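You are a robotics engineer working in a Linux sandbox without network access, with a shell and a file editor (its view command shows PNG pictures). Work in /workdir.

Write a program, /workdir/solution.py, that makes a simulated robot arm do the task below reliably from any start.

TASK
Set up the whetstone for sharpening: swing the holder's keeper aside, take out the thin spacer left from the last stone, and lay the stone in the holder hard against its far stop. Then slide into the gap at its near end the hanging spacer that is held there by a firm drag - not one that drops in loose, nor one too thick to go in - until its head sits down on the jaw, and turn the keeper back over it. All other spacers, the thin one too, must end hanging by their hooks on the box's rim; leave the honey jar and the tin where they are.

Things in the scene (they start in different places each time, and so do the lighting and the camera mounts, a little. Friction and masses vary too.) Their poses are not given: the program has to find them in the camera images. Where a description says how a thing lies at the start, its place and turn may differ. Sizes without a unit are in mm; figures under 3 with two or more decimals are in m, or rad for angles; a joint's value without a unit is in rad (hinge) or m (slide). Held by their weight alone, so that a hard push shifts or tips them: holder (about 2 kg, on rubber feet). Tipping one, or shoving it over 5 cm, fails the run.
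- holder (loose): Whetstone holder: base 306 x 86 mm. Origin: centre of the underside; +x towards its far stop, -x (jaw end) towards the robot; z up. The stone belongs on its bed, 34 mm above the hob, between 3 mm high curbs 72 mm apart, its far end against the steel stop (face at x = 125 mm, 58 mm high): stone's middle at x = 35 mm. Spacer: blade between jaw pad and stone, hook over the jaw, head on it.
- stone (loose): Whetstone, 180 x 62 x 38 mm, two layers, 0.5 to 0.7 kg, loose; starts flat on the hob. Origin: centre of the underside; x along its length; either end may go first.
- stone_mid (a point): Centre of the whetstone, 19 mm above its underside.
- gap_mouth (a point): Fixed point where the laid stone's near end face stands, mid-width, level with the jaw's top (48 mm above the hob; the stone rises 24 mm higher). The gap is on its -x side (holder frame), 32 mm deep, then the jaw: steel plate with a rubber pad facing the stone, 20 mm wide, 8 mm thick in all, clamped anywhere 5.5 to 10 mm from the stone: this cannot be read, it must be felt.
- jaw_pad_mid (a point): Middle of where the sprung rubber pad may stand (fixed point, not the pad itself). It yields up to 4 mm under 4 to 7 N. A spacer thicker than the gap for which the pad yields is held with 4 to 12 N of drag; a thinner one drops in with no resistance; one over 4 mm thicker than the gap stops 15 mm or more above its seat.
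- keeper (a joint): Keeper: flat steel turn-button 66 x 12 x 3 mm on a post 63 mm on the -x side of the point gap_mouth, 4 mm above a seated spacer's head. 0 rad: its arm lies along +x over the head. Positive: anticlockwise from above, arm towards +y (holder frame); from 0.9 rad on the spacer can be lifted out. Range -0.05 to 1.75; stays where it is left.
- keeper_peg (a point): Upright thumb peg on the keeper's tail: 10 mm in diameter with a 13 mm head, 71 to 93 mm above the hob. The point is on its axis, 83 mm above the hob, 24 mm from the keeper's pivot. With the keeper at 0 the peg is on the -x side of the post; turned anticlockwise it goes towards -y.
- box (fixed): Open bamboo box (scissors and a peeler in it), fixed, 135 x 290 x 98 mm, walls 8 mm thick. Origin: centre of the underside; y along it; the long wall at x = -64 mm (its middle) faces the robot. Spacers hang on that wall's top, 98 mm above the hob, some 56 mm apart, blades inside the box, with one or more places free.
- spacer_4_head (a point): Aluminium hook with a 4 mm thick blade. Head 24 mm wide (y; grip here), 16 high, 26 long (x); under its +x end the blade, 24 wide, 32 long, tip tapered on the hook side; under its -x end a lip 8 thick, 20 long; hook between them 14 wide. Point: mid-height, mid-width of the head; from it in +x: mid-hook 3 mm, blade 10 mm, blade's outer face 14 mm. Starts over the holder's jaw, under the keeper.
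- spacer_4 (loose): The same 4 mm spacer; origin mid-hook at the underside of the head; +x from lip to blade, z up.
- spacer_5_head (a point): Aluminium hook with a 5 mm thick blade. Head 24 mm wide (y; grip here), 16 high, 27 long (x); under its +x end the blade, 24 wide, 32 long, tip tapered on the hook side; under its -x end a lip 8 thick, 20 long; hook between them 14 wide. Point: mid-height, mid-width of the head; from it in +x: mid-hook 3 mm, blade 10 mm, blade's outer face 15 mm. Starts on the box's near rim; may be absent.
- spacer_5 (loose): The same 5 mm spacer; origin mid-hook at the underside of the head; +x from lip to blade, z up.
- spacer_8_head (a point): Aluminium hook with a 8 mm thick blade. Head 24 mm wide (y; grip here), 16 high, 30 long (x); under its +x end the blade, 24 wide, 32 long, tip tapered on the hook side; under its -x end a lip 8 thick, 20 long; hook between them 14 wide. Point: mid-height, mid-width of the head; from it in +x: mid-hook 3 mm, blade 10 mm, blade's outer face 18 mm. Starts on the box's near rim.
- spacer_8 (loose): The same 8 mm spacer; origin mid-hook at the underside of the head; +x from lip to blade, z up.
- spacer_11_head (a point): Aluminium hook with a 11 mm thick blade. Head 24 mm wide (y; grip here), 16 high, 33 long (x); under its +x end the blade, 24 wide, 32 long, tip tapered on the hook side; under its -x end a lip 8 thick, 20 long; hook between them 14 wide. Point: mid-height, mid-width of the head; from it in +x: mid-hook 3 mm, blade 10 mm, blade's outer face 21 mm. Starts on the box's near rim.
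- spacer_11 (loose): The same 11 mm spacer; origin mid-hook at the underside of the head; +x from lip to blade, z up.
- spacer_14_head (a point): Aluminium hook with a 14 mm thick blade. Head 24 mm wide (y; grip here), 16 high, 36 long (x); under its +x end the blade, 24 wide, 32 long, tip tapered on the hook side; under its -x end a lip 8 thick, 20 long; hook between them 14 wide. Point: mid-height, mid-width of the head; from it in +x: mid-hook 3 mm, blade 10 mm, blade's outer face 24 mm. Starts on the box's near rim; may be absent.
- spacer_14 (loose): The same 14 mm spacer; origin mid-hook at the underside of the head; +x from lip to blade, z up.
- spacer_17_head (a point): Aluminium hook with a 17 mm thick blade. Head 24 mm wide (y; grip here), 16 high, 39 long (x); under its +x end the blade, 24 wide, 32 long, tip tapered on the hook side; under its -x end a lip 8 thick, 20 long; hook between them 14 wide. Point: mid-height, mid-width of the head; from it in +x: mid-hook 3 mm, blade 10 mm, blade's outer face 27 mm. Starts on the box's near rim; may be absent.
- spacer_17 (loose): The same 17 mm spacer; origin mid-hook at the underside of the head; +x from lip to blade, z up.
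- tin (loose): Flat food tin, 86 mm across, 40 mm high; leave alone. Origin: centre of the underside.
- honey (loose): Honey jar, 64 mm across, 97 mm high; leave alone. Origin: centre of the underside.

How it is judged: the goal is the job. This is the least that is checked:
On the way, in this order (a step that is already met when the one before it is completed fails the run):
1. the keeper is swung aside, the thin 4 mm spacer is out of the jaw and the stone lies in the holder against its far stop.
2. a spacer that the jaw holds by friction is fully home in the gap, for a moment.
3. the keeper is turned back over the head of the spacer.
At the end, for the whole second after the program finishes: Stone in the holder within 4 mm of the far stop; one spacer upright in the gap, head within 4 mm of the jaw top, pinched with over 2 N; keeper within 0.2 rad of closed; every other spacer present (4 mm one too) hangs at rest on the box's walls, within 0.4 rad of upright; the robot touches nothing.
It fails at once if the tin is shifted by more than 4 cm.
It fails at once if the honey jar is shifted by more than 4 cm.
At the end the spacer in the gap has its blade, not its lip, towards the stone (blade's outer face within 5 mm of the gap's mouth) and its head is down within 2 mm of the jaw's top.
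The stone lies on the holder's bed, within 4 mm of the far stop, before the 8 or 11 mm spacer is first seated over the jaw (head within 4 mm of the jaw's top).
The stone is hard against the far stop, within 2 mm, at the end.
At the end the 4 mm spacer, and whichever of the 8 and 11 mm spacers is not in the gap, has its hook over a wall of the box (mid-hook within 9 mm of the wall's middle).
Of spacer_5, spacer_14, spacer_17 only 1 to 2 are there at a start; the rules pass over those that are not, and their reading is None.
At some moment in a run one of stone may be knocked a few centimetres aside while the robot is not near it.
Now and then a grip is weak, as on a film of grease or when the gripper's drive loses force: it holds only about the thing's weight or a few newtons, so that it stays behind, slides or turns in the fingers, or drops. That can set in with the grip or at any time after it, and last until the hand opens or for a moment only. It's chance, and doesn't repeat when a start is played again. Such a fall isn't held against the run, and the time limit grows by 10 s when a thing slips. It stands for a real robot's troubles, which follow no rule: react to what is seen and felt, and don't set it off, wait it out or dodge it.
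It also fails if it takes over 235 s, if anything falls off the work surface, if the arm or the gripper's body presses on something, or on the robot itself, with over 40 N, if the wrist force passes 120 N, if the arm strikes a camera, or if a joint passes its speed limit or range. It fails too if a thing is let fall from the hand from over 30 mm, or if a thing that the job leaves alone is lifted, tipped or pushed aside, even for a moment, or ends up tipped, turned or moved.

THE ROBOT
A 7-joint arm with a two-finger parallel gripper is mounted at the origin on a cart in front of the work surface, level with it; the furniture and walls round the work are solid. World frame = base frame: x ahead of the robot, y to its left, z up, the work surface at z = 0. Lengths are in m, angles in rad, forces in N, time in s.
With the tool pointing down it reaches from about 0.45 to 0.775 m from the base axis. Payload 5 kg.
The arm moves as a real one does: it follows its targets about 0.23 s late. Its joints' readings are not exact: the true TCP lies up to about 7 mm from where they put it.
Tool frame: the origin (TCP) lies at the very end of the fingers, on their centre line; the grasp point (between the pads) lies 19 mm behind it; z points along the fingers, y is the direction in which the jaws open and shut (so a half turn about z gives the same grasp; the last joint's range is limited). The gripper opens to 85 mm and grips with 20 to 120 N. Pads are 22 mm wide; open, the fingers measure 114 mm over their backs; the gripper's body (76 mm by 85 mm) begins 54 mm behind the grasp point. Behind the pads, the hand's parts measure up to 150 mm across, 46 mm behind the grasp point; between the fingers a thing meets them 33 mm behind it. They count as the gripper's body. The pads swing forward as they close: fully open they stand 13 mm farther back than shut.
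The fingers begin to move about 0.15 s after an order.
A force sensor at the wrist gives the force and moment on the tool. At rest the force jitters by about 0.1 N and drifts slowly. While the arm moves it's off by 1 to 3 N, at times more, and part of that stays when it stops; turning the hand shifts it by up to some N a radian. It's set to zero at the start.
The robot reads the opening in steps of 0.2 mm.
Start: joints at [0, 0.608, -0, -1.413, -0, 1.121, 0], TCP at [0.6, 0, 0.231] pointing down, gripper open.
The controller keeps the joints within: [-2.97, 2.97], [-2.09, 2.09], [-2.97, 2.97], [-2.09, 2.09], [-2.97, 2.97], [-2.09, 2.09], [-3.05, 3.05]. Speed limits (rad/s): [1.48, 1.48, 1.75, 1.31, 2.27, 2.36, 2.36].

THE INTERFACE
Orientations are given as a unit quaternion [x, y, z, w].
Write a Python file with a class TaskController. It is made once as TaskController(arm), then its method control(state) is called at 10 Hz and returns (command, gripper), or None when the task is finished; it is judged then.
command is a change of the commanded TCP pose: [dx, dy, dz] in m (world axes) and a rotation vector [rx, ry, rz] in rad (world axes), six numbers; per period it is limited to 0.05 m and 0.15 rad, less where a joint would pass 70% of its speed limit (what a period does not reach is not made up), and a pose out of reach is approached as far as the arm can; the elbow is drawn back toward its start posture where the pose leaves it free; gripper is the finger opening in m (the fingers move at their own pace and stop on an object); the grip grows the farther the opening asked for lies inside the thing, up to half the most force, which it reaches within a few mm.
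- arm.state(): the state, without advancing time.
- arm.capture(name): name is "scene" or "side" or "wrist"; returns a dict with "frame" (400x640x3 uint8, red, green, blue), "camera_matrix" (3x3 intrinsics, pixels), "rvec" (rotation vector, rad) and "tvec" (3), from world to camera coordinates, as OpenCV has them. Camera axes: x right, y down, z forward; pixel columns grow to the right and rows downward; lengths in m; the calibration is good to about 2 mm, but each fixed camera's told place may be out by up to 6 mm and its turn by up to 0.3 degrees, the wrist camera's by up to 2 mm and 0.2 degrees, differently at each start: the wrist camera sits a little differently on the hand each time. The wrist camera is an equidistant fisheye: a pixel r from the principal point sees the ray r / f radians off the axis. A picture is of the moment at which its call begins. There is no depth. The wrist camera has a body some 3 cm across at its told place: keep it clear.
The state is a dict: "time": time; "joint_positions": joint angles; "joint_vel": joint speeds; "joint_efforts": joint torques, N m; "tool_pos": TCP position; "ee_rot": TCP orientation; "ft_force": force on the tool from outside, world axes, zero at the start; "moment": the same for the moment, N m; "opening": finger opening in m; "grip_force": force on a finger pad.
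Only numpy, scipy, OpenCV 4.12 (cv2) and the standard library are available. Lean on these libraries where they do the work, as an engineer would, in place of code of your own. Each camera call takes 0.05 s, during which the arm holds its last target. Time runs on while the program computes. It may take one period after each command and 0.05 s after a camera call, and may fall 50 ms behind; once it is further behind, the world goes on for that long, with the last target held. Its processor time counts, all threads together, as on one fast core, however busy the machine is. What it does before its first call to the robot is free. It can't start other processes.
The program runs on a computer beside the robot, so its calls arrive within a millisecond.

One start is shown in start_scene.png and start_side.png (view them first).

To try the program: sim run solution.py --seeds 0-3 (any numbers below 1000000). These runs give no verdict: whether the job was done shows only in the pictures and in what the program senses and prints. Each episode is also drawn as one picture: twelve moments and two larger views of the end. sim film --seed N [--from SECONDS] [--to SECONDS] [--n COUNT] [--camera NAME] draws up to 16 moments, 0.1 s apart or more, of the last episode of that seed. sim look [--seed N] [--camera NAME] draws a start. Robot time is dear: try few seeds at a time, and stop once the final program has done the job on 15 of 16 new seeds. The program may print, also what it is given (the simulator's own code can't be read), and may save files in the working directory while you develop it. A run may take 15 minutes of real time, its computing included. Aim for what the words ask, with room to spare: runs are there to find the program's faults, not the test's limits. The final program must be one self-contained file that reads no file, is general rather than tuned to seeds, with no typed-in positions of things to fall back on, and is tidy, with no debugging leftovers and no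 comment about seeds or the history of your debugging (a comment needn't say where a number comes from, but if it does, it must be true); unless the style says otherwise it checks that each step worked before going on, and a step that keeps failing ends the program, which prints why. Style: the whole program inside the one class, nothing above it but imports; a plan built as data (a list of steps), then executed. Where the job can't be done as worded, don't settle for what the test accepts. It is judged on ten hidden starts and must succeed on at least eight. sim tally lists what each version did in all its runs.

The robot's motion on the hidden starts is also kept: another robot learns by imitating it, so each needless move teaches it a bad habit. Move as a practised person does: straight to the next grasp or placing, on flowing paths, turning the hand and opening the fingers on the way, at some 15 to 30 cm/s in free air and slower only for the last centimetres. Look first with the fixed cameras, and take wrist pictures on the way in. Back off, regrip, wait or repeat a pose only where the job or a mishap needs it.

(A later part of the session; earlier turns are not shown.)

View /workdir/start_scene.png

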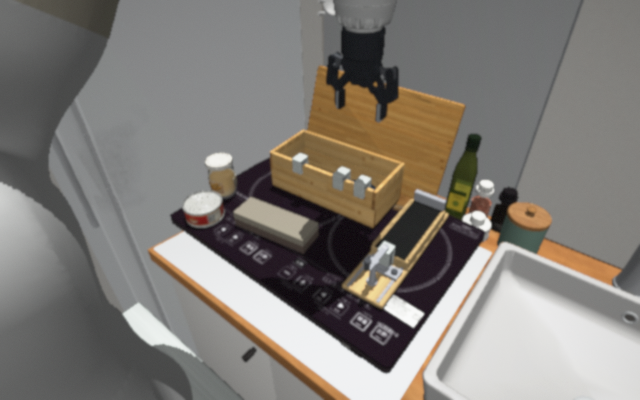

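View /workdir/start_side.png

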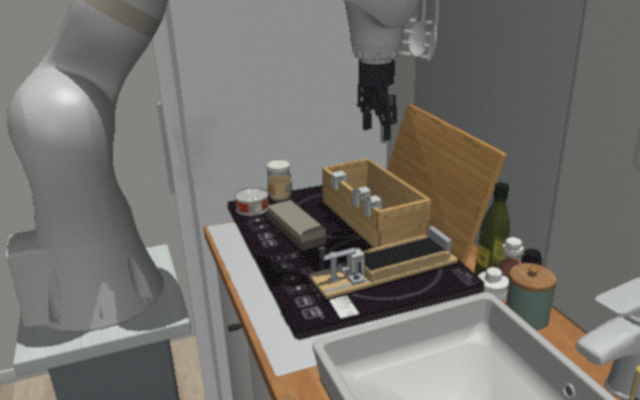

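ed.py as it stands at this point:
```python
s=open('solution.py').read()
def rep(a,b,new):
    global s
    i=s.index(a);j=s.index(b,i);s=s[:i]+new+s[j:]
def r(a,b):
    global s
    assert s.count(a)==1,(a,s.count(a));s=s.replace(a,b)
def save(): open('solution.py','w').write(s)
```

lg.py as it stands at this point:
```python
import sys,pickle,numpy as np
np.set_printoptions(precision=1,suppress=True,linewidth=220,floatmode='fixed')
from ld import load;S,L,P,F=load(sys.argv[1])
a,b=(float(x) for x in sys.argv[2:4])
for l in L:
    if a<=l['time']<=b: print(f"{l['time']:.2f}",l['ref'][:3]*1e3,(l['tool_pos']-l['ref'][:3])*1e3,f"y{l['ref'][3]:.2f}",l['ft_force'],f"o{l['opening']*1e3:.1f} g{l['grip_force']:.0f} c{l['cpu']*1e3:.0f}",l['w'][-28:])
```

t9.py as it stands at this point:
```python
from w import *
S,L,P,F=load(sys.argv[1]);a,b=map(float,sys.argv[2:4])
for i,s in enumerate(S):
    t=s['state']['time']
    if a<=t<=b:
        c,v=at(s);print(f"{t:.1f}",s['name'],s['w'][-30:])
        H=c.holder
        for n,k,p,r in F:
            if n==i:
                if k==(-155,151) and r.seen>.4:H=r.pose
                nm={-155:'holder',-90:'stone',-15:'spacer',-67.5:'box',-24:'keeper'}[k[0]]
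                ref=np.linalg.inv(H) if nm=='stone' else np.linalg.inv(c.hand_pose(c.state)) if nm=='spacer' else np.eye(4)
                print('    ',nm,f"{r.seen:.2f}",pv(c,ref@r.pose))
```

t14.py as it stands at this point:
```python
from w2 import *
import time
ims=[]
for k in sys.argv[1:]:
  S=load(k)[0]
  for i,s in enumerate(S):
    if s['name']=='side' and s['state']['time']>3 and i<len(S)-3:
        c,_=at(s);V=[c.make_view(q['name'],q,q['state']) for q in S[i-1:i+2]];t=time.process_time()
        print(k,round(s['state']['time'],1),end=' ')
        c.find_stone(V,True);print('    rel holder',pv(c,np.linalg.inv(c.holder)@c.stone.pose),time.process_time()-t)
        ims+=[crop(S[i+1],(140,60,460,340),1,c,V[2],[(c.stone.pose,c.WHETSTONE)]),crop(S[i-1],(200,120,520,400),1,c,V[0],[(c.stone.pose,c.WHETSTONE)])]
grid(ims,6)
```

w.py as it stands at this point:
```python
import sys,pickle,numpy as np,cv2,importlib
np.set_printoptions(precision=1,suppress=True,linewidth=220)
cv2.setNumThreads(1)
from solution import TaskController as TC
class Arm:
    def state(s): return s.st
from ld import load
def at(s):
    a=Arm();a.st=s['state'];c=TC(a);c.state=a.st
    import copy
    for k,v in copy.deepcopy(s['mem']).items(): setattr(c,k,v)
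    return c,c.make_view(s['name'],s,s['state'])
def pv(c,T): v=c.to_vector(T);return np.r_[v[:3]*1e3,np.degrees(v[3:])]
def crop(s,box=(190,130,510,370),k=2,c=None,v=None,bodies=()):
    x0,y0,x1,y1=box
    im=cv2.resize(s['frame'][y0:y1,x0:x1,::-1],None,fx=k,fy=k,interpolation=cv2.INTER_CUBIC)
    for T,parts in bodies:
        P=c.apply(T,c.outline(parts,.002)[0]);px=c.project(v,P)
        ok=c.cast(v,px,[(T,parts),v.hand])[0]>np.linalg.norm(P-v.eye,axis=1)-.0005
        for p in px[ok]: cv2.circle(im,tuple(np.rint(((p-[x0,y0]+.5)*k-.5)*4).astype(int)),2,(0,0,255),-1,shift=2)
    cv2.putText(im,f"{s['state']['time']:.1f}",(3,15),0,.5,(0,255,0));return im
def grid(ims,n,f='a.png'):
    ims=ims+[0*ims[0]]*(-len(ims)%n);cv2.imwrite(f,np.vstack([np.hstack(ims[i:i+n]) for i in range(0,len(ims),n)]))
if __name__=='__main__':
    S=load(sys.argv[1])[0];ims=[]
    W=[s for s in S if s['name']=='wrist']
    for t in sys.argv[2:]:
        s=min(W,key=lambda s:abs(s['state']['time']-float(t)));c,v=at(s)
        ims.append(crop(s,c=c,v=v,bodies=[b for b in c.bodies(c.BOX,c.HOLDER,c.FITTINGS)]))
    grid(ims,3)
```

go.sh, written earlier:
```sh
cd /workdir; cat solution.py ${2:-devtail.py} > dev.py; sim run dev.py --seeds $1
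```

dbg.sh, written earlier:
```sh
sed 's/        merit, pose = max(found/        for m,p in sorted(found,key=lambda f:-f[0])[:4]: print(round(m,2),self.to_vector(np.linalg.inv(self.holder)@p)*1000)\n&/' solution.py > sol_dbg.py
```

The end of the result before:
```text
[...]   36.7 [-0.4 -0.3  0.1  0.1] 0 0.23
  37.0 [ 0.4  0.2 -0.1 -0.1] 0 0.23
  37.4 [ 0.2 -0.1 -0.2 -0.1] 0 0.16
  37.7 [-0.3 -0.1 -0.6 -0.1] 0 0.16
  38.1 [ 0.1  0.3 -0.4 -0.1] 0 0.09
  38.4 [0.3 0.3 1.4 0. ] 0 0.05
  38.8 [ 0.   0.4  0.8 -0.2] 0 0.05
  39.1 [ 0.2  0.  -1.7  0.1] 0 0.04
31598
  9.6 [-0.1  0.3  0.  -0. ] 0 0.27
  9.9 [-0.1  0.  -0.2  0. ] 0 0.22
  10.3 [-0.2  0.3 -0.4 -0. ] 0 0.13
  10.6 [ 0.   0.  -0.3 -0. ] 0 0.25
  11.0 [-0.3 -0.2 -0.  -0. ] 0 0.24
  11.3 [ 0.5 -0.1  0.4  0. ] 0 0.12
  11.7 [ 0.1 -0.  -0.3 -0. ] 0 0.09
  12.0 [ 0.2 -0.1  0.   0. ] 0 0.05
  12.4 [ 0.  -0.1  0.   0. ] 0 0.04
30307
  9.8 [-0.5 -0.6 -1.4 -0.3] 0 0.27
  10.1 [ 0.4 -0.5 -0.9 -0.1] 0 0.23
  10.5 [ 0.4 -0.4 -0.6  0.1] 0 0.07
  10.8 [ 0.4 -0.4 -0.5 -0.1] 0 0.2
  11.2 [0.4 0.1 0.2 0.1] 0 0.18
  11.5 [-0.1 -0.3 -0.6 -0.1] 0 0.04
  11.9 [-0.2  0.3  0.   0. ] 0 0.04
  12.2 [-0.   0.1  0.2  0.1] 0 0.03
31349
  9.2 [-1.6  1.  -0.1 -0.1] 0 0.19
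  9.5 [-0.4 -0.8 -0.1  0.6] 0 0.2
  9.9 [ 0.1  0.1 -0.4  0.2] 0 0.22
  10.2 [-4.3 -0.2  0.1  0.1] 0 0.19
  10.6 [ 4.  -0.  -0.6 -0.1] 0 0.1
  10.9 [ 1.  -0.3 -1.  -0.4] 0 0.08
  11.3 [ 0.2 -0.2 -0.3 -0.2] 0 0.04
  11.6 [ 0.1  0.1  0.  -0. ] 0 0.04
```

```bash
cd /workdir && python3 - <<'E'
from ed import *
r('''            self.box = result.pose
            if self.stone.on != "holder":
                self.gauge(view)
''','''            self.box = result.pose
            if self.held and self.stone.on == "hob":
                self.gauge(view)
''')
save()
E
sh go.sh 108-115
```

```text
seed 108: ran (32.82 s, 0.33 s of it while the program computed)
  peaks (forces smoothed over 0.04 s; joint_speed as a share of its limit): {'wrist_N': 30.6, 'joint_speed': 0.49}
  printed:
    log 30856
    fix 0.7772 0.8106 0.7905
    stone 3.0371 1 [ 0.4406  0.1032 -0.      1.892   0.     -0.    ]
    keeper 1.1971 0.734
    slid 15.025 0.7755 0.9579 [-0.0004  0.     -0.      0.0005  0.0143  0.    ]
      weak 26.7 8 mm spacer 6.3 0.02387
    gap 8 3.7974 -0.0023 [-5.0764  1.6523 23.8632]
    keeper 0.0245 0.931
    end gap -0.6 [(4, 'box'), (14, 'box'), (11, 'box'), (8, 'holder'), (5, 'box')]
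seed 109: ran (30.53 s, 0.38 s of it while the program computed)
  peaks (forces smoothed over 0.04 s; joint_speed as a share of its limit): {'wrist_N': 27.37, 'joint_speed': 0.39}
  printed:
    log 31142
    fix 0.8509 0.7937 0.8345
    stone 3.3931 1 [ 0.4793  0.0174 -0.      1.2764 -0.      0.    ]
    keeper 1.3552 0.736
    gap 8 4.4281 0.0007 [-2.2648  0.9178 17.0437]
    keeper -0.0383 0.8765
    end gap -0.9 [(4, 'box'), (11, 'box'), (8, 'holder'), (5, 'box')]
seed 110: ran (32.34 s, 0.34 s of it while the program computed)
  peaks (forces smoothed over 0.04 s; joint_speed as a share of its limit): {'wrist_N': 31.17, 'joint_speed': 0.39}
  printed:
    log 29680
    fix 0.7604 0.8199 0.7533
    stone 3.0942 1 [0.4373 0.085  0.     1.2394 0.     0.    ]
    keeper 1.226 0.6818
    gap 8 6.7667 -0.0002 [-3.3574  1.3729 23.4557]
    keeper 0.0077 0.931
    end gap -2.0 [(4, 'box'), (17, 'box'), (11, 'box'), (8, 'holder')]
seed 111: ran (29.27 s, 0.32 s of it while the program computed)
  peaks (forces smoothed over 0.04 s; joint_speed as a share of its limit): {'wrist_N': 34.49, 'joint_speed': 0.41}
  printed:
    log 29333
    fix 0.8171 0.83 0.8676
    stone 3.3118 1 [ 0.4252 -0.0108  0.      0.2806 -0.     -0.    ]
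    keeper 1.2636 0.7021
    gap 8 5.3044 0.0013 [-4.6738  1.6155 27.7438]
    keeper 0.0349 0.963
    end gap -0.8 [(4, 'box'), (8, 'holder'), (5, 'box'), (11, 'box')]
seed 112: ran (30.2 s, 0.25 s of it while the program computed)
  peaks (forces smoothed over 0.04 s; joint_speed as a share of its limit): {'wrist_N': 32.78, 'joint_speed': 0.4}
  printed:
    log 31655
    fix 0.8619 0.8311 0.7835
    stone 3.2986 1 [ 0.421   0.009  -0.      1.3718 -0.      0.    ]
    keeper 1.3262 0.7083
    gap 8 4.4395 0.0011 [-2.0711  1.4208 17.5847]
    keeper -0.0158 0.8276
    end gap -0.9 [(4, 'box'), (8, 'holder'), (11, 'box'), (5, 'box')]
seed 113: ran (31.37 s, 0.32 s of it while the program computed)
  peaks (forces smoothed over 0.04 s; joint_speed as a share of its limit): {'wrist_N': 30.42, 'joint_speed': 0.44}
  printed:
    log 29199
    fix 0.8367 0.8597 0.8636
    stone 3.4574 1 [ 0.4513 -0.0106 -0.      2.1769 -0.     -0.    ]
    keeper 1.3393 0.6821
    gap 8 5.9024 0.0003 [-4.5585  1.4338 26.2143]
    keeper -0.0377 0.931
    end gap -1.7 [(4, 'box'), (11, 'box'), (14, 'box'), (8, 'holder'), (17, 'box')]
seed 114: ran (44.03 s, 0.28 s of it while the program computed)
  peaks (forces smoothed over 0.04 s; joint_speed as a share of its limit): {'wrist_N': 31.29, 'joint_speed': 0.39}
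  printed:
    log 30366
    fix 0.8507 0.8535 0.7551
    stone 3.1987 1 [ 0.4521  0.0713 -0.      1.5532 -0.      0.    ]
    keeper 1.2302 0.7447
    slid 8.375 0.8 0.9863 [-0.0016 -0.0001 -0.0029  0.0004  0.016   0.    ]
    gap 8 0.1829 0.0006 [-1.3322  0.7994  9.7577]
    gap 11 6.0714 -0.0002 [-4.7061  1.7656 27.0432]
    keeper 0.0109 0.8889
    end gap -0.2 [(4, 'box'), (17, 'box'), (5, 'box'), (8, 'box'), (11, 'holder')]
seed 115: ran (34.12 s, 1.77 s of it while the program computed)
  peaks (forces smoothed over 0.04 s; joint_speed as a share of its limit): {'wrist_N': 56.39, 'joint_speed': 0.48}
  printed:
    log 30443
    fix 0.7894 0.8377 0.7968
    stone 2.7813 1 [ 0.41    0.0863 -0.      1.7008 -0.     -0.    ]
    keeper 1.2807 0.6596
    stone 2.1563 32 [ 0.3774  0.0747  0.      1.6898 -0.     -0.    ]
    10.6 s, lay the stone: the stone is not where it was
    stone 3.0997 32 [ 0.3755  0.0819 -0.      1.6927 -0.     -0.    ]
    slid 16.4167 0.6043 0.8627 [ 0.0002 -0.001  -0.0026 -0.0006 -0.0026  0.    ]
    gap 8 5.5873 -0.0002 [-4.0311  1.6123 23.3112]
    keeper -0.0378 0.931
    end gap -0.1 [(4, 'box'), (5, 'box'), (8, 'holder'), (11, 'box'), (14, 'box')]
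seed 108 drawn, picture: /workdir/pics/film_117_108.png
seed 109 drawn, picture: /workdir/pics/film_117_109.png
seed 110 drawn, picture: /workdir/pics/film_117_110.png
seed 111 drawn, picture: /workdir/pics/film_117_111.png
seed 112 drawn, picture: /workdir/pics/film_117_112.png
seed 113 drawn, picture: /workdir/pics/film_117_113.png
seed 114 drawn, picture: /workdir/pics/film_117_114.png
seed 115 drawn, picture: /workdir/pics/film_117_115.png
8 run
```

```bash
cd /workdir && python3 lg.py 30856 24.5 28.2 | cut -c1-140; python3 lg.py 30443 8.8 17 | cut -c1-140; python3 t9.py 30443 9.5 10.7 | grep -v "spacer\|box" | tail -22;  sh dbg.sh; python3 t14.py 30443; python3 - <<'E'
from w import *
ims=[]
for k in '30856 31142 29680 29333 31655 29199 30366 30443'.split():
    S=load(k)[0];s=S[-1];c,v=at(s)
    p=c.project(v,c.apply(c.holder,[0.0,0,.06])).astype(int)
    ims.append(crop(s,(p[0]-70,0,p[0]+70,260),2))
grid(ims,8,'b.png')
E
```

View /workdir/b.png

```text
24.52 [ 460.4 -192.1   85.2] [-2.4  0.1  2.2] y-0.04 [-0.1 -0.1 -0.8] o22.9 g37 c0 try_in_gap/touch_stone/nudge
24.62 [ 461.1 -192.1   85.1] [-2.4  0.1  1.2] y-0.04 [-0.2 -0.1 -0.8] o22.9 g37 c0 try_in_gap/touch_stone/nudge
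24.73 [ 461.8 -192.1   85.1] [-2.4  0.1  0.6] y-0.04 [-0.0 -0.1 -0.9] o22.9 g37 c0 try_in_gap/touch_stone/nudge
24.82 [ 459.6 -192.0   82.1] [0.2 0.0 3.3] y-0.04 [-6.1 -0.1  2.6] o22.9 g37 c0 /try_in_gap/slide_down/nudge
24.93 [ 459.3 -192.0   79.1] [0.6 0.0 5.9] y-0.04 [-8.1  0.1  3.7] o22.9 g37 c0 /try_in_gap/slide_down/nudge
25.02 [ 459.2 -192.0   76.1] [0.6 0.0 8.0] y-0.04 [-5.6  0.1  2.6] o22.9 g37 c0 /try_in_gap/slide_down/nudge
25.12 [ 459.1 -192.0   73.1] [ 0.6 -0.0  9.2] y-0.04 [-3.1 -0.2  1.2] o22.9 g37 c1 /try_in_gap/slide_down/nudge
25.23 [ 459.0 -192.0   70.1] [ 0.5 -0.0  9.8] y-0.04 [-0.7 -0.1 -0.3] o22.9 g37 c0 /try_in_gap/slide_down/nudge
25.32 [ 459.0 -192.0   67.1] [ 0.3 -0.0 10.0] y-0.04 [ 0.1  0.3 -1.1] o22.9 g37 c1 /try_in_gap/slide_down/nudge
25.43 [ 459.0 -192.0   64.1] [ 0.1 -0.0 10.0] y-0.04 [-0.2  0.0 -0.5] o22.9 g37 c0 /try_in_gap/slide_down/nudge
25.52 [ 459.0 -192.0   61.1] [ 0.1 -0.0 10.1] y-0.04 [-0.4  0.0 -0.6] o22.9 g37 c0 /try_in_gap/slide_down/nudge
25.62 [ 459.0 -192.0   58.1] [ 0.0 -0.0 10.1] y-0.04 [ 0.3 -0.1 -0.6] o22.9 g37 c1 /try_in_gap/slide_down/nudge
25.73 [ 459.1 -192.0   55.1] [ 0.3 -0.1 10.2] y-0.04 [ 0.7 -0.0  6.2] o22.9 g37 c1 /try_in_gap/slide_down/nudge
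25.82 [ 459.1 -192.0   53.6] [ 0.2 -0.1  8.8] y-0.04 [ 1.2 -0.3  3.6] o22.9 g37 c0 /try_in_gap/slide_down/nudge
25.93 [ 459.2 -192.0   52.8] [ 0.2 -0.1  6.6] y-0.04 [ 1.7 -0.3  3.0] o22.9 g37 c0 /try_in_gap/slide_down/nudge
26.02 [ 459.2 -192.0   52.3] [ 0.1 -0.1  4.5] y-0.04 [ 1.6 -0.2  2.9] o22.9 g37 c1 /try_in_gap/slide_down/nudge
26.12 [ 459.3 -192.0   51.8] [ 0.1 -0.1  3.1] y-0.04 [ 1.4 -0.3  3.1] o22.9 g37 c0 /try_in_gap/slide_down/nudge
26.23 [ 459.3 -192.0   51.3] [ 0.1 -0.1  2.3] y-0.04 [ 1.1 -0.2  3.4] o22.9 g37 c0 /try_in_gap/slide_down/nudge
26.32 [ 459.3 -192.0   50.8] [ 0.1 -0.1  2.0] y-0.04 [ 0.9 -0.4  3.8] o22.9 g37 c1 /try_in_gap/slide_down/nudge
26.43 [ 459.3 -192.0   50.3] [ 0.1 -0.1  1.9] y-0.04 [ 0.5 -0.3  4.1] o22.9 g37 c0 /try_in_gap/slide_down/nudge
26.52 [ 459.3 -192.0   49.8] [ 0.1 -0.1  1.8] y-0.04 [ 0.1 -0.2  4.2] o22.9 g37 c0 /try_in_gap/slide_down/nudge
26.62 [ 459.3 -192.0   49.3] [ 0.1 -0.1  1.8] y-0.04 [-0.0 -0.5  3.6] o22.9 g38 c0 /try_in_gap/slide_down/nudge
26.73 [ 459.3 -192.0   48.8] [ 0.0 -0.1  1.7] y-0.04 [-0.0 -0.7  0.5] o23.9 g6 c0 /try_in_gap/slide_down/nudge
26.82 [ 459.3 -192.0   48.3] [ 0.0 -0.1  1.7] y-0.04 [-0.1 -0.7  0.5] o23.9 g6 c0 /try_in_gap/slide_down/nudge
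26.93 [ 459.3 -192.0   47.8] [ 0.0 -0.1  1.7] y-0.04 [-0.2 -0.7  0.6] o23.9 g6 c0 /try_in_gap/slide_down/nudge
27.02 [ 459.3 -192.0   47.3] [ 0.0 -0.1  1.7] y-0.04 [-0.2 -0.9  0.5] o23.9 g6 c0 /try_in_gap/slide_down/nudge
27.12 [ 459.3 -192.0   46.8] [ 0.0 -0.1  1.7] y-0.04 [-0.2 -0.8  0.5] o23.9 g6 c0 /try_in_gap/slide_down/nudge
27.23 [ 459.3 -192.0   46.3] [ 0.1 -0.1  1.8] y-0.04 [-1.2 -0.2  5.1] o23.1 g39 c0 /try_in_gap/slide_down/nudge
27.32 [ 459.3 -192.0   48.1] [ 0.1 -0.1 -0.3] y-0.04 [-5.1  1.3 23.1] o23.1 g41 c0 cer/try_in_gap/release/pause
27.43 [ 459.3 -192.0   48.1] [ 0.1 -0.1 -0.4] y-0.04 [-6.4  2.0 28.4] o23.1 g42 c0 cer/try_in_gap/release/pause
27.52 [ 459.3 -192.0   58.1] [  0.1  -0.0 -10.4] y-0.04 [ 0.1  0.0 -0.1] o29.0 g0 c0 acer/try_in_gap/release/move
27.62 [ 459.3 -192.0   68.1] [ -0.0   0.0 -19.8] y-0.04 [-0.2  0.1 -0.5] o37.9 g0 c0 acer/try_in_gap/release/move
27.73 [ 459.3 -192.0   83.0] [ -0.1   0.0 -31.8] y-0.04 [-0.4  0.0 -0.8] o38.0 g0 c21 turn_keeper/reach/move
27.88 [ 458.3 -192.2   98.5] [  1.0   0.2 -39.3] y-0.03 [-0.2  0.1 -1.2] o38.0 g0 c0 turn_keeper/reach/move
27.98 [ 452.0 -193.6  112.0] [  7.4   1.5 -43.8] y0.03 [-0.0 -0.0 -0.2] o38.0 g0 c19 turn_keeper/reach/move
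28.12 [ 442.3 -195.6  111.9] [ 16.5   3.4 -28.0] y0.12 [ 0.4 -0.3 -0.6] o38.0 g0 c0 turn_keeper/reach/move
8.83 [559.6  43.8 111.3] [-0.0  0.0 -9.4] y-0.01 [ 0.1  0.0 -0.2] o29.0 g0 c0 clear_away/hang/release/move
8.93 [559.6  43.8 121.3] [ -0.1  -0.0 -19.2] y-0.01 [ 0.0 -0.0 -0.6] o37.9 g0 c0 clear_away/hang/release/move
9.03 [550.2  45.5 121.7] [  9.3  -1.7 -17.0] y-0.09 [ 0.0  0.1 -0.6] o38.0 g0 c1024 _stone/pick_stone/reach/move
9.79 [538.0  47.7 120.0] [21.0 -3.8 -2.8] y-0.19 [ 0.4 -0.1 -0.5] o38.0 g0 c0 _stone/pick_stone/reach/move
9.89 [525.8  49.9 120.0] [30.5 -5.6 -0.6] y-0.29 [ 0.9 -0.0  0.1] o43.9 g0 c64 _stone/pick_stone/reach/move
10.04 [513.6  52.1 120.0] [34.6 -6.2  1.5] y-0.39 [0.8 0.2 0.4] o65.8 g0 c0 _stone/pick_stone/reach/move
10.14 [501.5  54.3 120.0] [38.1 -6.7  1.1] y-0.49 [ 0.1 -0.1  0.6] o73.0 g0 c0 _stone/pick_stone/reach/move
10.24 [489.3  56.5 120.0] [39.7 -6.9  0.5] y-0.58 [-0.4  0.4  0.0] o73.0 g0 c75 _stone/pick_stone/reach/move
10.39 [477.1  58.7 120.0] [36.6 -6.3  0.1] y-0.68 [0.2 0.3 0.4] o73.0 g0 c0 _stone/pick_stone/reach/move
10.49 [464.9  60.9 120.0] [38.6 -6.7  0.0] y-0.78 [0.4 0.2 0.6] o73.0 g0 c0 _stone/pick_stone/reach/move
10.59 [467.4  60.5 135.0] [ 25.1  -4.3 -15.0] y-0.76 [0.7 0.2 0.5] o73.0 g0 c75 /sight_stone/stand_back/move
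10.74 [467.4  60.5 150.0] [ 10.8  -1.7 -29.2] y-0.76 [-0.4  0.0 -1.2] o73.0 g0 c0 /sight_stone/stand_back/move
10.84 [467.4  60.5 165.0] [  5.6  -0.9 -40.0] y-0.76 [ 0.1 -0.4 -1.1] o73.0 g0 c0 /sight_stone/stand_back/move
10.94 [467.4  60.5 180.0] [  2.9  -0.4 -46.5] y-0.76 [-0.0 -0.2 -1.8] o73.0 g0 c0 /sight_stone/stand_back/move
11.04 [467.4  60.5 180.0] [  1.7  -0.1 -34.0] y-0.76 [-0.0  0.1 -0.8] o73.0 g0 c0 sight_stone/stand_back/pause
11.14 [467.4  60.5 180.0] [  1.1   0.1 -20.8] y-0.76 [0.1 0.5 0.3] o73.0 g0 c0 sight_stone/stand_back/pause
11.24 [455.6  63.6 167.2] [12.5 -2.9  2.5] y-0.86 [-0.3 -0.2  0.5] o73.0 g0 c1663 _stone/pick_stone/reach/move
12.42 [443.2  66.8 158.4] [23.6 -6.1 24.5] y-0.95 [0.7 0.3 1.0] o73.0 g0 c94 _stone/pick_stone/reach/move
12.57 [430.9  70.0 149.7] [31.6 -8.2 26.9] y-1.05 [0.5 0.5 0.3] o73.0 g0 c0 _stone/pick_stone/reach/move
12.67 [418.5  73.3 141.0] [37.6 -9.6 28.9] y-1.15 [ 0.4 -0.5  0.4] o73.0 g0 c0 _stone/pick_stone/reach/move
12.77 [405.5  76.1 131.6] [40.7 -9.7 29.7] y-1.25 [ 0.9  0.2 -0.6] o73.0 g0 c95 _stone/pick_stone/reach/move
12.92 [393.0  79.3 122.7] [37.9 -8.8 26.9] y-1.34 [ 0.7 -0.5  0.0] o73.0 g0 c0 _stone/pick_stone/reach/move
13.02 [385.9  81.1 110.5] [34.7 -8.0 31.5] y-1.40 [ 0.5 -0.2  0.3] o73.0 g0 c0 _stone/pick_stone/reach/move
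13.12 [383.0  81.2  93.8] [26.5 -5.3 39.8] y-1.41 [ 0.4  0.2 -0.2] o73.0 g0 c90 _stone/pick_stone/reach/move
13.27 [381.2  81.7  78.2] [14.5 -2.5 42.5] y-1.43 [0.5 0.3 1.2] o73.0 g0 c0 _stone/pick_stone/reach/move
13.37 [379.3  82.2  62.7] [10.2 -1.6 47.6] y-1.44 [-0.3  0.4  0.3] o73.0 g0 c0 _stone/pick_stone/reach/move
13.47 [377.8  82.2  52.0] [ 7.6 -0.8 45.4] y-1.45 [-0.5  0.9  0.8] o73.0 g0 c90 _stone/pick_stone/reach/move
13.62 [376.8  82.0  43.2] [ 5.0 -0.1 35.0] y-1.45 [ 0.2  0.6 -0.1] o73.0 g0 c0 _stone/pick_stone/reach/move
13.72 [375.9  81.8  34.5] [ 4.3  0.3 32.3] y-1.45 [ 0.0  0.7 -0.2] o73.0 g0 c0 _stone/pick_stone/reach/move
13.82 [375.0  81.9  25.5] [ 3.8  0.3 30.6] y-1.44 [ 0.5  0.4 -0.4] o73.0 g0 c78 _stone/pick_stone/reach/move
13.97 [374.1  81.7  16.8] [ 3.0  0.3 26.6] y-1.44 [ 0.3  0.3 -0.1] o73.0 g0 c1 _stone/pick_stone/reach/move
14.07 [373.2  81.5   8.0] [ 3.1  0.4 27.8] y-1.44 [0.4 0.3 0.5] o73.0 g0 c1 _stone/pick_stone/reach/move
14.17 [372.2  81.4  -1.0] [ 3.3  0.5 28.9] y-1.45 [0.5 0.7 0.1] o73.0 g0 c67 _stone/pick_stone/reach/move
14.32 [372.2  81.4  -1.0] [ 2.1  0.4 17.7] y-1.45 [ 0.2  0.3 -0.2] o73.0 g0 c0 stone/pick_stone/reach/pause
14.42 [372.2  81.4  -1.0] [ 1.3  0.2 10.8] y-1.45 [ 0.7  0.5 -0.4] o73.0 g0 c0 stone/pick_stone/reach/pause
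14.52 [372.2  81.4  -1.0] [0.7 0.1 5.3] y-1.45 [ 0.5  0.9 -0.1] o73.0 g0 c0 _stone/pick_stone/grip/pause
14.62 [372.2  81.4  -1.0] [0.2 0.0 1.9] y-1.45 [ 0.0  0.5 -0.4] o73.0 g0 c0 _stone/pick_stone/grip/pause
14.72 [372.2  81.4  -1.0] [ 0.0 -0.0  0.7] y-1.45 [-12.8  -1.1  15.7] o67.3 g8 c0 _stone/pick_stone/grip/pause
14.82 [372.2  81.4  14.7] [ -0.6  -0.0 -15.0] y-1.45 [-14.2  -2.1  57.2] o63.6 g53 c2 lay_stone/reach/move
14.92 [372.2  81.4  30.4] [ -0.6  -0.0 -30.1] y-1.45 [-7.9 -0.8 13.6] o63.0 g61 c0 lay_stone/reach/move
15.02 [372.2  81.4  46.1] [ -0.1   0.0 -41.9] y-1.45 [ 0.5  0.7 -7.6] o62.7 g66 c0 lay_stone/reach/move
15.12 [372.2  81.4  61.8] [ -0.1   0.0 -48.7] y-1.45 [ 0.1 -0.1 -8.0] o62.7 g66 c0 lay_stone/reach/move
15.22 [372.2  81.4  77.5] [  0.3   0.1 -51.4] y-1.45 [ 0.9  0.6 -6.6] o62.7 g66 c0 lay_stone/reach/move
15.32 [372.2  81.4  93.2] [  0.5   0.2 -52.3] y-1.45 [ 0.2  0.7 -6.3] o62.7 g66 c0 lay_stone/reach/move
15.42 [372.2  81.4 109.0] [  0.6   0.3 -52.7] y-1.45 [ 1.0  0.2 -6.4] o62.7 g66 c0 lay_stone/reach/move
15.52 [378.4  73.9 122.1] [ -5.7   7.8 -50.3] y-1.40 [ 0.1  0.2 -6.8] o62.7 g66 c0 lay_stone/reach/move
15.62 [388.6  61.8 133.7] [-15.5  19.6 -46.5] y-1.33 [-0.3  1.4 -6.4] o62.7 g66 c0 lay_stone/reach/move
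15.72 [402.3  45.4 135.0] [-27.3  33.8 -33.0] y-1.24 [-0.2  0.8 -6.4] o62.7 g66 c10 lay_stone/reach/move
15.87 [416.4  28.6 135.0] [-35.1  43.1 -15.2] y-1.14 [ 0.1  1.0 -5.4] o62.7 g66 c1 lay_stone/reach/move
15.97 [430.6  11.7 135.0] [-41.4  50.7  -7.5] y-1.04 [-0.2  1.9 -5.7] o62.7 g66 c0 lay_stone/reach/move
16.07 [444.7  -5.1 135.0] [-44.6  54.8  -2.9] y-0.94 [-0.0  1.5 -5.4] o62.7 g66 c58 lay_stone/reach/move
16.22 [458.8 -21.9 135.0] [-41.7  51.2  -0.7] y-0.85 [-0.3  0.5 -6.0] o62.7 g66 c0 lay_stone/reach/move
16.32 [472.9 -38.8 135.0] [-44.1  54.2  -0.3] y-0.75 [-0.7  0.9 -6.1] o62.7 g66 c1 lay_stone/reach/move
16.42 [486.3 -56.2 136.5] [-44.8  56.6  -1.7] y-0.65 [-0.1 -0.1 -6.4] o62.7 g66 c63 lay_stone/reach/move
16.57 [500.4 -73.2 136.7] [-41.0  52.1  -1.8] y-0.55 [ 0.3  0.1 -6.2] o62.7 g66 c0 lay_stone/reach/move
16.67 [514.4 -90.1 136.9] [-43.4  54.9  -1.7] y-0.45 [-1.2  1.2 -6.6] o62.7 g66 c1 lay_stone/reach/move
16.77 [ 528.9 -107.1  136.8] [-45.4  56.7  -1.1] y-0.35 [ 0.6  0.1 -5.6] o62.7 g66 c33 lay_stone/reach/move
16.92 [ 542.9 -124.1  136.9] [-41.9  51.9  -0.6] y-0.25 [-0.4  0.5 -7.1] o62.7 g66 c0 lay_stone/reach/move
9.9 wrist ay_stone/pick_stone/reach/move
     stone 0.15 [-162.4  273.2    1.7  -87.7    0.     0. ]
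     stone 0.21 [-157.5  287.     1.4  -87.2    0.     0. ]
     stone 0.24 [-156.6  255.     1.5  -87.4    0.     0. ]
     stone 0.17 [-157.8  303.     1.4  -87.1    0.     0. ]
     stone 0.20 [-156.   239.     1.5  -87.5    0.     0. ]
10.2 wrist ay_stone/pick_stone/reach/move
     stone 0.31 [-161.1  270.8    1.6  -87.7    0.     0. ]
     stone 0.38 [-161.   280.3    1.7  -88.     0.     0. ]
     stone 0.30 [-160.4  254.8    1.6  -87.6    0.     0. ]
     stone 0.20 [-162.4  302.8    1.7  -87.7    0.     0. ]
     stone 0.33 [-159.7  238.8    1.7  -87.8    0.     0. ]
10.6 wrist ay_stone/pick_stone/reach/move
     stone 0.40 [-162.   273.2    1.6  -87.5    0.     0. ]
     stone 0.39 [-162.6  286.8    1.6  -87.5    0.     0. ]
     stone 0.33 [-161.4  259.8    1.6  -87.4    0.     0. ]
     stone 0.44 [-163.2  300.9    1.6  -87.5    0.     0. ]
     stone 0.37 [-160.6  241.1    1.6  -87.5    0.     0. ]
30443 9.1 2.17 [-161.9  270.7    1.7 1610.8   -0.    -0. ]
1.68 [-174.2  272.1   18.7 1621.3    0.     0. ]
1.66 [-186.9  249.5   35.7 1619.5   -0.     0. ]
1.62 [-186.9  238.    35.7 1621.3    0.     0. ]
stone 2.165642002843461 32 [ 0.4  0.1  0.   1.7 -0.  -0. ]
    rel holder [-161.9  270.7    1.7   92.3   -0.    -0. ] 0.8470278900000001
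30443 11.3 3.08 [-163.1  278.1    1.7 1613.9    0.    -0. ]
2.48 [-176.6  277.5   17.3 1617.3   15.1  395.4]
2.4 [-172.1  277.4   16.3 1622.6   21.   -98.5]
2.39 [-163.6  261.5   19.3 1610.7   -6.6 -405.5]
stone 3.0828718821585603 32 [ 0.4  0.1 -0.   1.7 -0.  -0. ]
    rel holder [-163.1  278.1    1.7   92.5    0.    -0. ] 1.9713486539999998
```

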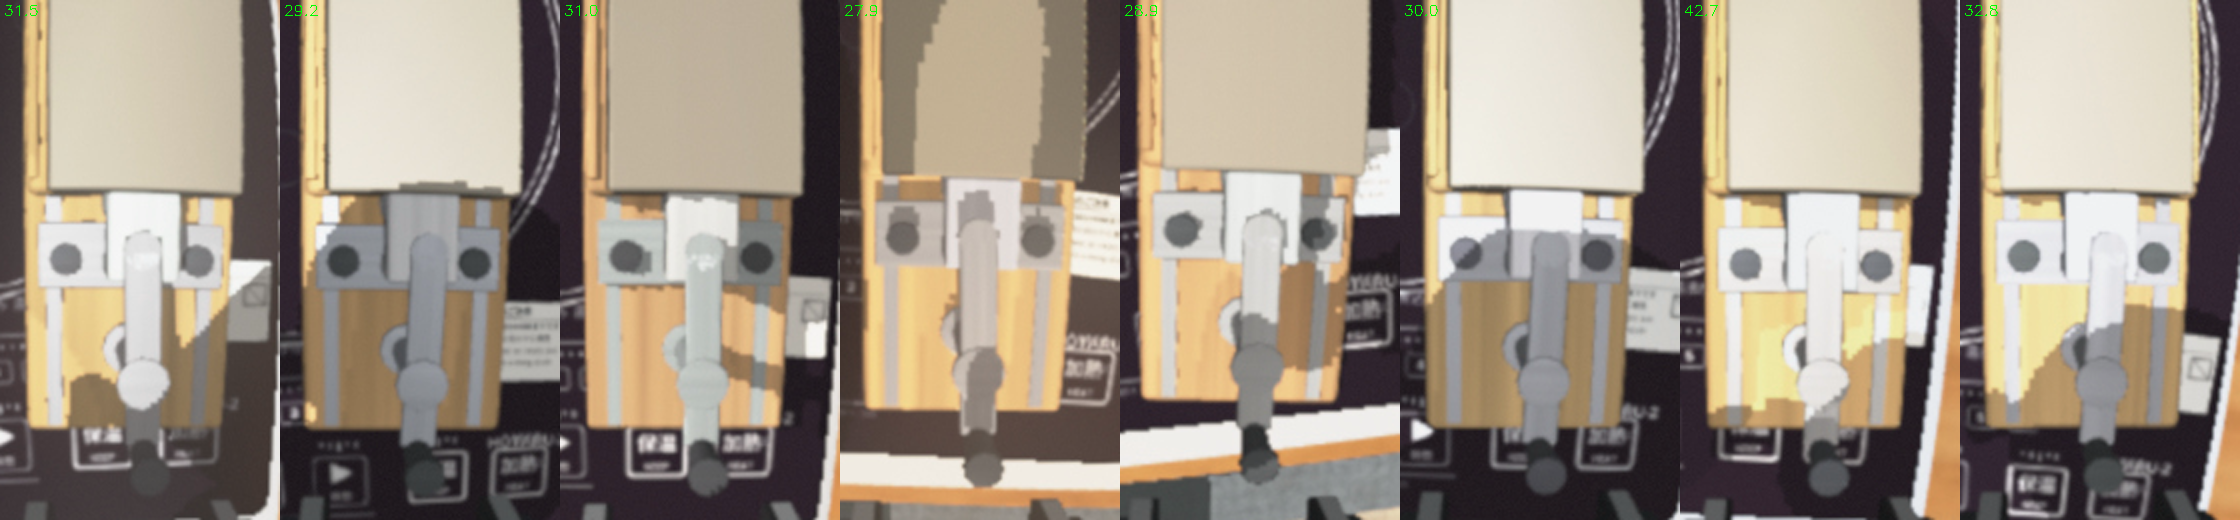

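```bash
cd /workdir && wc solution.py && sed -n 1,380p solution.py
```

```bash
cd /workdir && sed -n 381,740p solution.py
```

```bash
cd /workdir && sed -n '741,$p' solution.py
```

```text
 1092  6779 58800 solution.py
from itertools import combinations, permutations, product
from types import SimpleNamespace

import cv2
import numpy as np
from scipy.ndimage import gaussian_filter1d
from scipy.signal import find_peaks
from scipy.spatial.transform import Rotation
from scipy.stats import norm, qmc


class TaskController:
    """Sets up the whetstone holder.

    Things are modelled as a few blocks each and fitted to edges in the pictures. Poses are 4x4 matrices
    in the frame the joints report; a thing is measured again with the wrist camera on the way to it, so
    most of the arm's own error drops out. The hand frame has its origin at the TCP, x towards the wrist
    camera, the jaws along y and z up. Steps and moves are generators that yield one command per period.
    """

    class Setback(Exception):
        """A step did not work; the plan goes on from the step `resume`, or repeats this one."""

        def __init__(self, reason, resume=None):
            super().__init__(reason)
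            self.resume = resume

    # Blocks: x, y and z limits in mm, and what they look like. OPAQUE ones only hide what is behind them.
    DARK, WOOD, METAL, STONE, OPAQUE = range(5)
    ALBEDO = np.array([0.15, 0.75, 0.9, 0.75, 0.15])
    WARMTH = np.array([0.0, 1.0, 0.0, 0.3, 0.0])
    HOLDER = [(-155, 151, -43, 43, 5, 13, WOOD), (-53, 125, -40, 40, 13, 33.9, WOOD),
              (-53, 125, -32.5, 32.5, 33, 34, DARK), (125, 137, -34.5, 34.5, 13, 58, METAL),
              (-48, 120, 36, 40, 33.9, 37, WOOD), (-48, 120, -40, -36, 33.9, 37, WOOD)]
    FITTINGS = [(-89, -62, -35, 35, 13, 18, METAL), (-71, -63, -10, 10, 18, 48, METAL),
                (-123, -113, -5, 5, 13, 67, METAL)]
    KEEPER = [(-24, 46, -6, 6, 68, 71, METAL), (-8, 8, -8, 8, 67, 74, OPAQUE), (-31, -17, -7, 7, 67, 93, OPAQUE)]
    BOX = [(-67.5, -59.5, -145, 145, 0, 98, WOOD), (59.5, 67.5, -145, 145, 0, 98, WOOD),
           (-59.5, 59.5, -145, -137, 0, 98, WOOD), (-59.5, 59.5, 137, 145, 0, 98, WOOD),
           (-59.5, 59.5, -137, 137, 0, 8, WOOD)]
    WHETSTONE = [(-90, 90, -31, 31, 0, 38, STONE)]
    TIN = [(-44, 44, -22, 22, 0, 40, OPAQUE), (-22, 22, -44, 44, 0, 40, OPAQUE), (-36, 36, -36, 36, 0, 40, OPAQUE)]

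    # Places in the holder's and the box's frames, m.
    STONE_X, BED_Z, GAP_X, JAW_Z, PIVOT_X, PEG_RADIUS = 0.035, 0.034, -0.055, 0.048, -0.118, 0.024
    WALL_X, RIM_Z = -0.0635, 0.098
    KEEPER_OPEN = 1.3
    SNUG = 0.002

    # The part of the work surface that is searched, and the trial offsets with which a fit starts.
    AREA, CELL = (0.28, 0.86, -0.36, 0.42), 0.005
    SCATTER = np.vstack([np.zeros(7), norm.ppf(qmc.Halton(7, scramble=False).random(600)[1:])])

    FAST, MEDIUM, SLOW, TURN_RATE, RADIAL_SPEED = 0.25, 0.16, 0.09, 1.0, 0.18
    LEAD = 0.8
    HAND_LENGTH, SHOULDER_Z, NEAREST_WRIST = 0.3, 0.36, 0.42
    NARROW, WIDE = 0.038, 0.073
    MARGIN = 0.005
    TRIES = 5

    def __init__(self, arm):
        self.arm = arm
        self.plan = [
            ("survey the scene", self.survey, ()),
            ("swing the keeper aside", self.turn_keeper, (self.KEEPER_OPEN,)),
            ("hang up the spacer from the jaw", self.clear_away, ()),
            ("lay the stone", self.lay_stone, ()),
            ("fit a spacer", self.fit_spacer, ()),
            ("close the keeper", self.turn_keeper, (0.0,)),
            ("check the result", self.finish, ()),
        ]
        self.state = self.aim = self.trail = self.sent = None
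        self.opening = 0.085
        self.floor = 0.0            # the TCP rises to this height before it next moves sideways
        self.camera_shift = 0.0     # sideways error of the wrist camera, as seen on things in the hand
        self.casts = {}             # the light's colour, per camera
        self.holder = self.box = self.tin = self.held = None
        self.keeper = 0.0
        self.firm_drag = 3.7        # N; less is accepted only once no spacer has reached it
        self.stone = SimpleNamespace(name="stone", parts=self.WHETSTONE, width=0.062, on=None, pose=None, misses=0)
        self.spacers = []
        self.script = self.execute()

    def control(self, state):
        self.state = state
        return next(self.script, None)

    def execute(self):
        self.aim = self.sent = self.to_vector(self.hand_pose(self.state))
        self.trail = np.tile(self.aim, (4, 1))
        names = [name for name, _, _ in self.plan]
        failures = dict.fromkeys(names, 0)
        index = 0
        while index < len(self.plan):
            name, action, arguments = self.plan[index]
            try:
                yield from action(*arguments) or ()
                index += 1
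            except self.Setback as setback:
                failures[name] += 1
                print(f"{self.state['time']:.1f} s, {name}: {setback}")
                if failures[name] >= self.TRIES:
                    print(f"Giving up: could not {name}.")
                    self.held = None
                    yield from self.pause(3)
                    return
                index = names.index(setback.resume or name)

    # ------------------------------------------------------------------ steps

    def survey(self):
        views = [self.look(name) for name in ("scene", "side", "wrist")]
        self.find_fixtures(views)
        self.spacers = [self.new_spacer(4, "holder", self.frame(self.GAP_X - 0.012, 0, self.JAW_Z))]
        self.find_stone(views)
        self.find_tin(views[:2])
        self.find_hanging(views[0], views[2])

    def turn_keeper(self, goal):
        """Push the thumb peg round with the inside of one finger."""
        start = self.keeper
        side = np.sign(goal - start)
        if self.keeper_is_at(goal):
            return

        def beside_peg(angle, z, slack):
            peg = self.holder @ self.frame(self.PIVOT_X, 0, z, angle) @ self.frame(-self.PEG_RADIUS, 0, 0, -angle / 2)
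            offset = -side * (self.NARROW / 2 - 0.0055 - slack) - self.camera_shift
            return self.within_reach(peg @ self.frame(0, offset))

        yield from self.reach(lambda: beside_peg(start, 0.081, 0.006), 0.028, self.watch_holder, 0.112, self.NARROW, 1)
        self.floor = 0.104
        yield from self.move([beside_peg(angle, 0.081, 0.0) for angle in np.linspace(start, goal, 7)], 0.04,
                             lambda *_: self.guard(0, 25))
        yield from self.pause(2)
        self.keeper = goal
        yield from self.move([beside_peg(goal, 0.086, 0.003), beside_peg(goal, 0.106, 0.004)], self.SLOW)
        self.see_keeper(self.look("wrist"), start)
        if not self.keeper_is_at(goal):
            raise self.Setback(f"the keeper stands at {self.keeper:.2f} rad")

    def clear_away(self, but=None):
        """Hang every spacer on the box that is not there yet, the one in the hand first."""
        for spacer in sorted(self.spacers, key=lambda s: s is not self.held):
            if spacer.on != "box" and spacer is not but:
                yield from self.pick_spacer(spacer)
                yield from self.hang(spacer)

    def lay_stone(self):
        yield from self.clear_away()
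        if self.stone_is_home():
            return
        if not self.held:
            yield from self.pick_stone()

        def over_bed():
            return self.carry_pose(self.holder @ self.frame(self.STONE_X - 0.0025, 0, self.BED_Z + 0.0025))

        try:
            if np.all(np.abs(self.to_vector(over_bed()) - self.aim) < [0.015, 0.015, 0.005, 0.05, 0.03, 0.06]):
                yield from self.move([self.shifted(self.to_pose(self.aim), 0.004), over_bed()], 0.04)
                yield from self.pause(3)
            else:
                yield from self.reach(over_bed, 0.045, self.watch_holder, 0.135, settle=3)
        except self.Setback:
            if self.held and self.where(self.stone)[2, 3] < self.BED_Z + 0.028:
                yield from self.pause(3)
                yield from self.release(None, self.WIDE, 0.02)
            raise
        self.floor = 0.09
        yield from self.feel(self.holder[:3, 0], 0.012, 2.0)
        yield from self.feel(-self.holder[:3, 2], 0.03, 3.0)
        yield from self.release("holder", 0.070, 0.02)
        self.watch_laid(self.look("wrist"))
        if self.stone.misses or self.stone_gap() > self.SNUG:
            self.stone.on = None
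            raise self.Setback("the stone is not against the stop")

    def fit_spacer(self):
        """Feel for the right spacer, from the 8 mm one on: after a loose one a thicker, after a jam a thinner."""
        while True:
            thinnest = max([s.size for s in self.spacers if s.verdict == "loose"], default=4)
            thickest = min([s.size for s in self.spacers if s.verdict == "thick"], default=np.inf)
            untried = [s for s in self.spacers if thinnest < s.size < thickest and s.size < 17]
            if not untried:
                for spacer in self.spacers:
                    spacer.verdict = None
                self.firm_drag = 2.5
                raise self.Setback("the jaw holds none of the spacers")
            spacer = min(untried, key=lambda s: (s.on == "box", abs(s.size - 8.5)))
            yield from self.clear_away(but=spacer)
            yield from self.pick_spacer(spacer)
            spacer.verdict = yield from self.try_in_gap(spacer)
            if spacer.verdict == "held":
                return

    def finish(self):
        yield from self.move([self.shifted(self.to_pose(self.aim), 0.02)], self.SLOW)
        self.watch_laid(self.look("wrist"))
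        if self.stone_gap() > self.SNUG:
            raise self.Setback("the stone has left the stop", "swing the keeper aside")
        yield from self.pause(3)

    # ------------------------------------------------------------------ handling

    def pick_stone(self):
        stone = self.stone
        for _ in range(3):
            yield from self.sight_stone()
            offset, room = self.plan_stone_grasp(stone.pose, 0.024)
            cramped = room < self.MARGIN
            if cramped:
                offset, room = self.plan_stone_grasp(stone.pose, 0.084)
            if room > 0.7 * self.MARGIN:
                break
            yield from self.swing_stone_out()
        else:
            raise self.Setback("there is no room for the hand at the stone")

        def grasp():
            pose = self.stone_grasp(stone.pose, offset)
            if self.room(self.hand_points(pose, self.WIDE)) <= 0:
                self.halt()
                raise self.Setback("the stone has moved to where the hand has no room")
            return pose

        try:
            yield from self.reach(grasp, 0.085 if room < 0.025 else 0.06, self.watch_stone, 0.12, self.WIDE)
            self.floor = 0.115
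            yield from self.grip(stone, 0.012)
        except self.Setback:
            stone.on = None
            raise
        if cramped:
            yield from self.draw_stone_clear()

    def sight_stone(self):
        """Make sure of where the stone lies, and call "ahead" the end that spares the wrist a long turn."""
        stone = self.stone
        if not stone.on:
            yield from self.stand_back(0.18)
        scene = self.look("scene")
        pose, seen = self.home_in(scene, [self.where(stone)], stone.parts, self.bodies(stone))
        if not stone.on or seen < 0.5 or np.linalg.norm((pose - self.where(stone))[:3, 3]) > 0.015:
            self.find_stone([scene, self.look("side"), self.look("wrist")], anywhere=True)
        pose = self.where(stone)
        if pose[:3, 0] @ self.frame(yaw=self.aim[3] / 2)[:3, 0] < 0:
            pose = pose @ self.frame(yaw=np.pi)
        self.put(stone, "hob", pose)

    def stone_grasp(self, pose, offset=(0, 0)):
        return self.within_reach(pose @ self.frame(offset[0], offset[1] - self.camera_shift, 0.003))

    def plan_stone_grasp(self, pose, farthest):
        """The offset nearest the stone's middle that leaves the hand room beside the box, and that room."""
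        offsets = sorted(product(np.arange(-farthest, farthest + 0.001, 0.004), (0, -0.002, 0.002)),
                         key=lambda offset: abs(offset[0]) + 5 * abs(offset[1]))
        rooms = []
        for offset in offsets:
            rooms.append(self.room(self.hand_points(self.stone_grasp(pose, offset), self.WIDE)))
            if rooms[-1] > self.MARGIN + 0.002:
                break
        return offsets[np.argmax(rooms)], max(rooms)

    def swing_stone_out(self):
        """Where the fingers fit beside the stone nowhere, swing one end of it out from the box: the shut
        fingers push the end face at a slant, and friction takes it along."""
        stone, body = self.stone, self.outline(self.stone.parts, 0.02)[0]
        out = -np.sign(stone.pose[:3, 1] @ self.box[:3, 0])

        def fingers(pose, end, inwards, outwards):
            return self.within_reach(pose @ self.frame(end * (0.107 - inwards), out * outwards, 0.018, -out * np.pi / 2))

        def merit(option):
            end, inwards, outwards = option
            after = stone.pose @ self.frame(-end * inwards, out * outwards / 4, 0, end * out * outwards / 0.12)
            hands = [self.hand_points(fingers(stone.pose, end, *push), 0) for push in ((-0.006, 0), option[1:])]
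            clear = min(self.room(np.vstack(hands)), self.room(self.apply(after, body)))
            grasp = self.hand_points(self.stone_grasp(after, (end * 0.07, 0)), self.WIDE)
            return self.room(grasp) if clear > self.MARGIN else clear - 1

        end, inwards, outwards = best = max(((end, *push) for end in (1, -1) for push in (
            (0.022, 0.032), (0.015, 0.026), (0.009, 0.018))), key=merit)
        print("swing", best, merit(best))
        if merit(best) < 0:
            raise self.Setback("the stone is hemmed in")
        yield from self.reach(lambda: fingers(stone.pose, end, -0.006, 0), 0.06, self.watch_stone, 0.13, 0.0)
        start, zero = stone.pose, self.state["ft_force"]
        stone.on = None
        yield from self.move([fingers(start, end, 0.002, 0), fingers(start, end, inwards + 0.002, outwards)], 0.04,
                             lambda *_: self.guard(zero, 20))
        yield from self.pause(2)
        yield from self.move([self.shifted(fingers(start, end, inwards - 0.006, outwards), 0.01)], self.SLOW)
        self.opening = self.WIDE

    def draw_stone_clear(self):
        """Held near one end, the stone is slid the shortest way into the open and gripped in the middle."""
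        stone = self.stone
        flat = self.frame(*self.where(stone)[:2, 3], 0, self.heading(self.where(stone)))
        body = self.outline(stone.parts, 0.02)[0]
        for length, bearing in product(np.arange(0.012, 0.08, 0.006), np.arange(0, 2 * np.pi, np.pi / 6)):
            place = self.frame(length * np.cos(bearing), length * np.sin(bearing)) @ flat
            hands = [self.hand_points(self.stone_grasp(place, (x, 0)), self.WIDE)
                     for x in np.linspace(0, -stone.pose[0, 3], 4)]
            if self.room(np.vstack(hands)) > 2 * self.MARGIN and self.room(self.apply(place, body)) > self.MARGIN:
                break
        else:
            yield from self.release("hob", self.WIDE, 0.02)
            raise self.Setback("there is no free place to slide the stone to")
        yield from self.move([self.carry_pose(self.shifted(place, 0.0015))], self.SLOW)
        yield from self.pause(3)
        yield from self.release("hob", self.WIDE, 0.002)
        yield from self.move([self.stone_grasp(place)], self.MEDIUM)
        yield from self.pause(2)
        yield from self.grip(stone, 0.012)

    def pick_spacer(self, spacer):
        if spacer is self.held:
            return
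        if spacer.on is None:
            yield from self.stand_back(0.16)
            self.find_spacer(spacer)
        on_box = spacer.on == "box"

        def watch(view):
            (self.watch_box if on_box else self.watch_holder)(view)
            self.see(view, spacer, [0.002, 0.0015, 0, 0, 0, 0.01, 0], 7)

        def grasp():
            over_weight = 0.0007 * spacer.size - 0.0058
            return self.where(spacer) @ self.frame(over_weight, -self.camera_shift, 0.0042)

        yield from self.reach(grasp, 0.028, watch, 0.135 if on_box else 0.104, self.NARROW)
        self.floor = self.aim[2] + 0.045
        yield from self.grip(spacer, 0.0018)

    def hang(self, spacer):
        places = np.arange(-0.114, 0.1145, 0.001)
        merit = np.minimum([self.room_on_rim(y) for y in places], 0.051) - 0.01 * places
        if self.stone.on == "hob":
            x, y, _ = self.apply(np.linalg.inv(self.box), self.stone.pose[:3, 3])
            merit -= 0.003 * (self.WALL_X - x < 0.1) * (np.abs(places - y) < 0.045)
        place = self.frame(self.WALL_X, places[np.argmax(merit)], self.RIM_Z)
        yield from self.reach(lambda: self.carry_pose(self.shifted(self.box @ place, 0.0015)), 0.045,
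                              self.watch_box, 0.16)
        self.floor = 0.125
        yield from self.release("box", self.NARROW, 0.02)
        spacer.pose = place
        seen = self.see(self.look("wrist"), spacer, [0.002, 0.002, 0, 0, 0.05, 0.02, 0], 8)
        if not seen or abs(spacer.pose[0, 3] - self.WALL_X) > 0.006:
            spacer.on = None
            raise self.Setback(f"the {spacer.name} does not hang on the rim")

    def try_in_gap(self, spacer):
        """Slide the blade down the stone's end. Returns "loose" or "thick" with the spacer still in the
        hand, or "held" with it seated and let go."""
        gaps = []

        def watch(view):
            self.watch_laid(view)
            gaps.append(self.stone_gap())
            if len(gaps) > 2 and min(gaps[-3:]) > 0.005:
                raise self.Setback("the stone has been knocked back", "lay the stone")

        yield from self.reach(lambda: self.carry_pose(self.holder @ self.seat(spacer) @ self.frame(-0.002, 0, 0.046)),
                              0.026, watch, 0.16, settle=0)
        self.floor = self.aim[2] + 0.016
        if self.stone.misses > 2:
            self.stone.on = None
        if not self.stone_is_home():
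            raise self.Setback("the stone has left its place", "lay the stone")
        zero = yield from self.touch_stone(spacer)
        verdict = yield from self.slide_down(spacer, zero)
        if verdict in ("loose", "thick"):
            return verdict
        self.floor = 0.095
        yield from self.release("holder", self.NARROW, 0.02)
        spacer.pose = self.seat(spacer)
        if verdict != "held":
            yield from self.stand_back(0.11)
```

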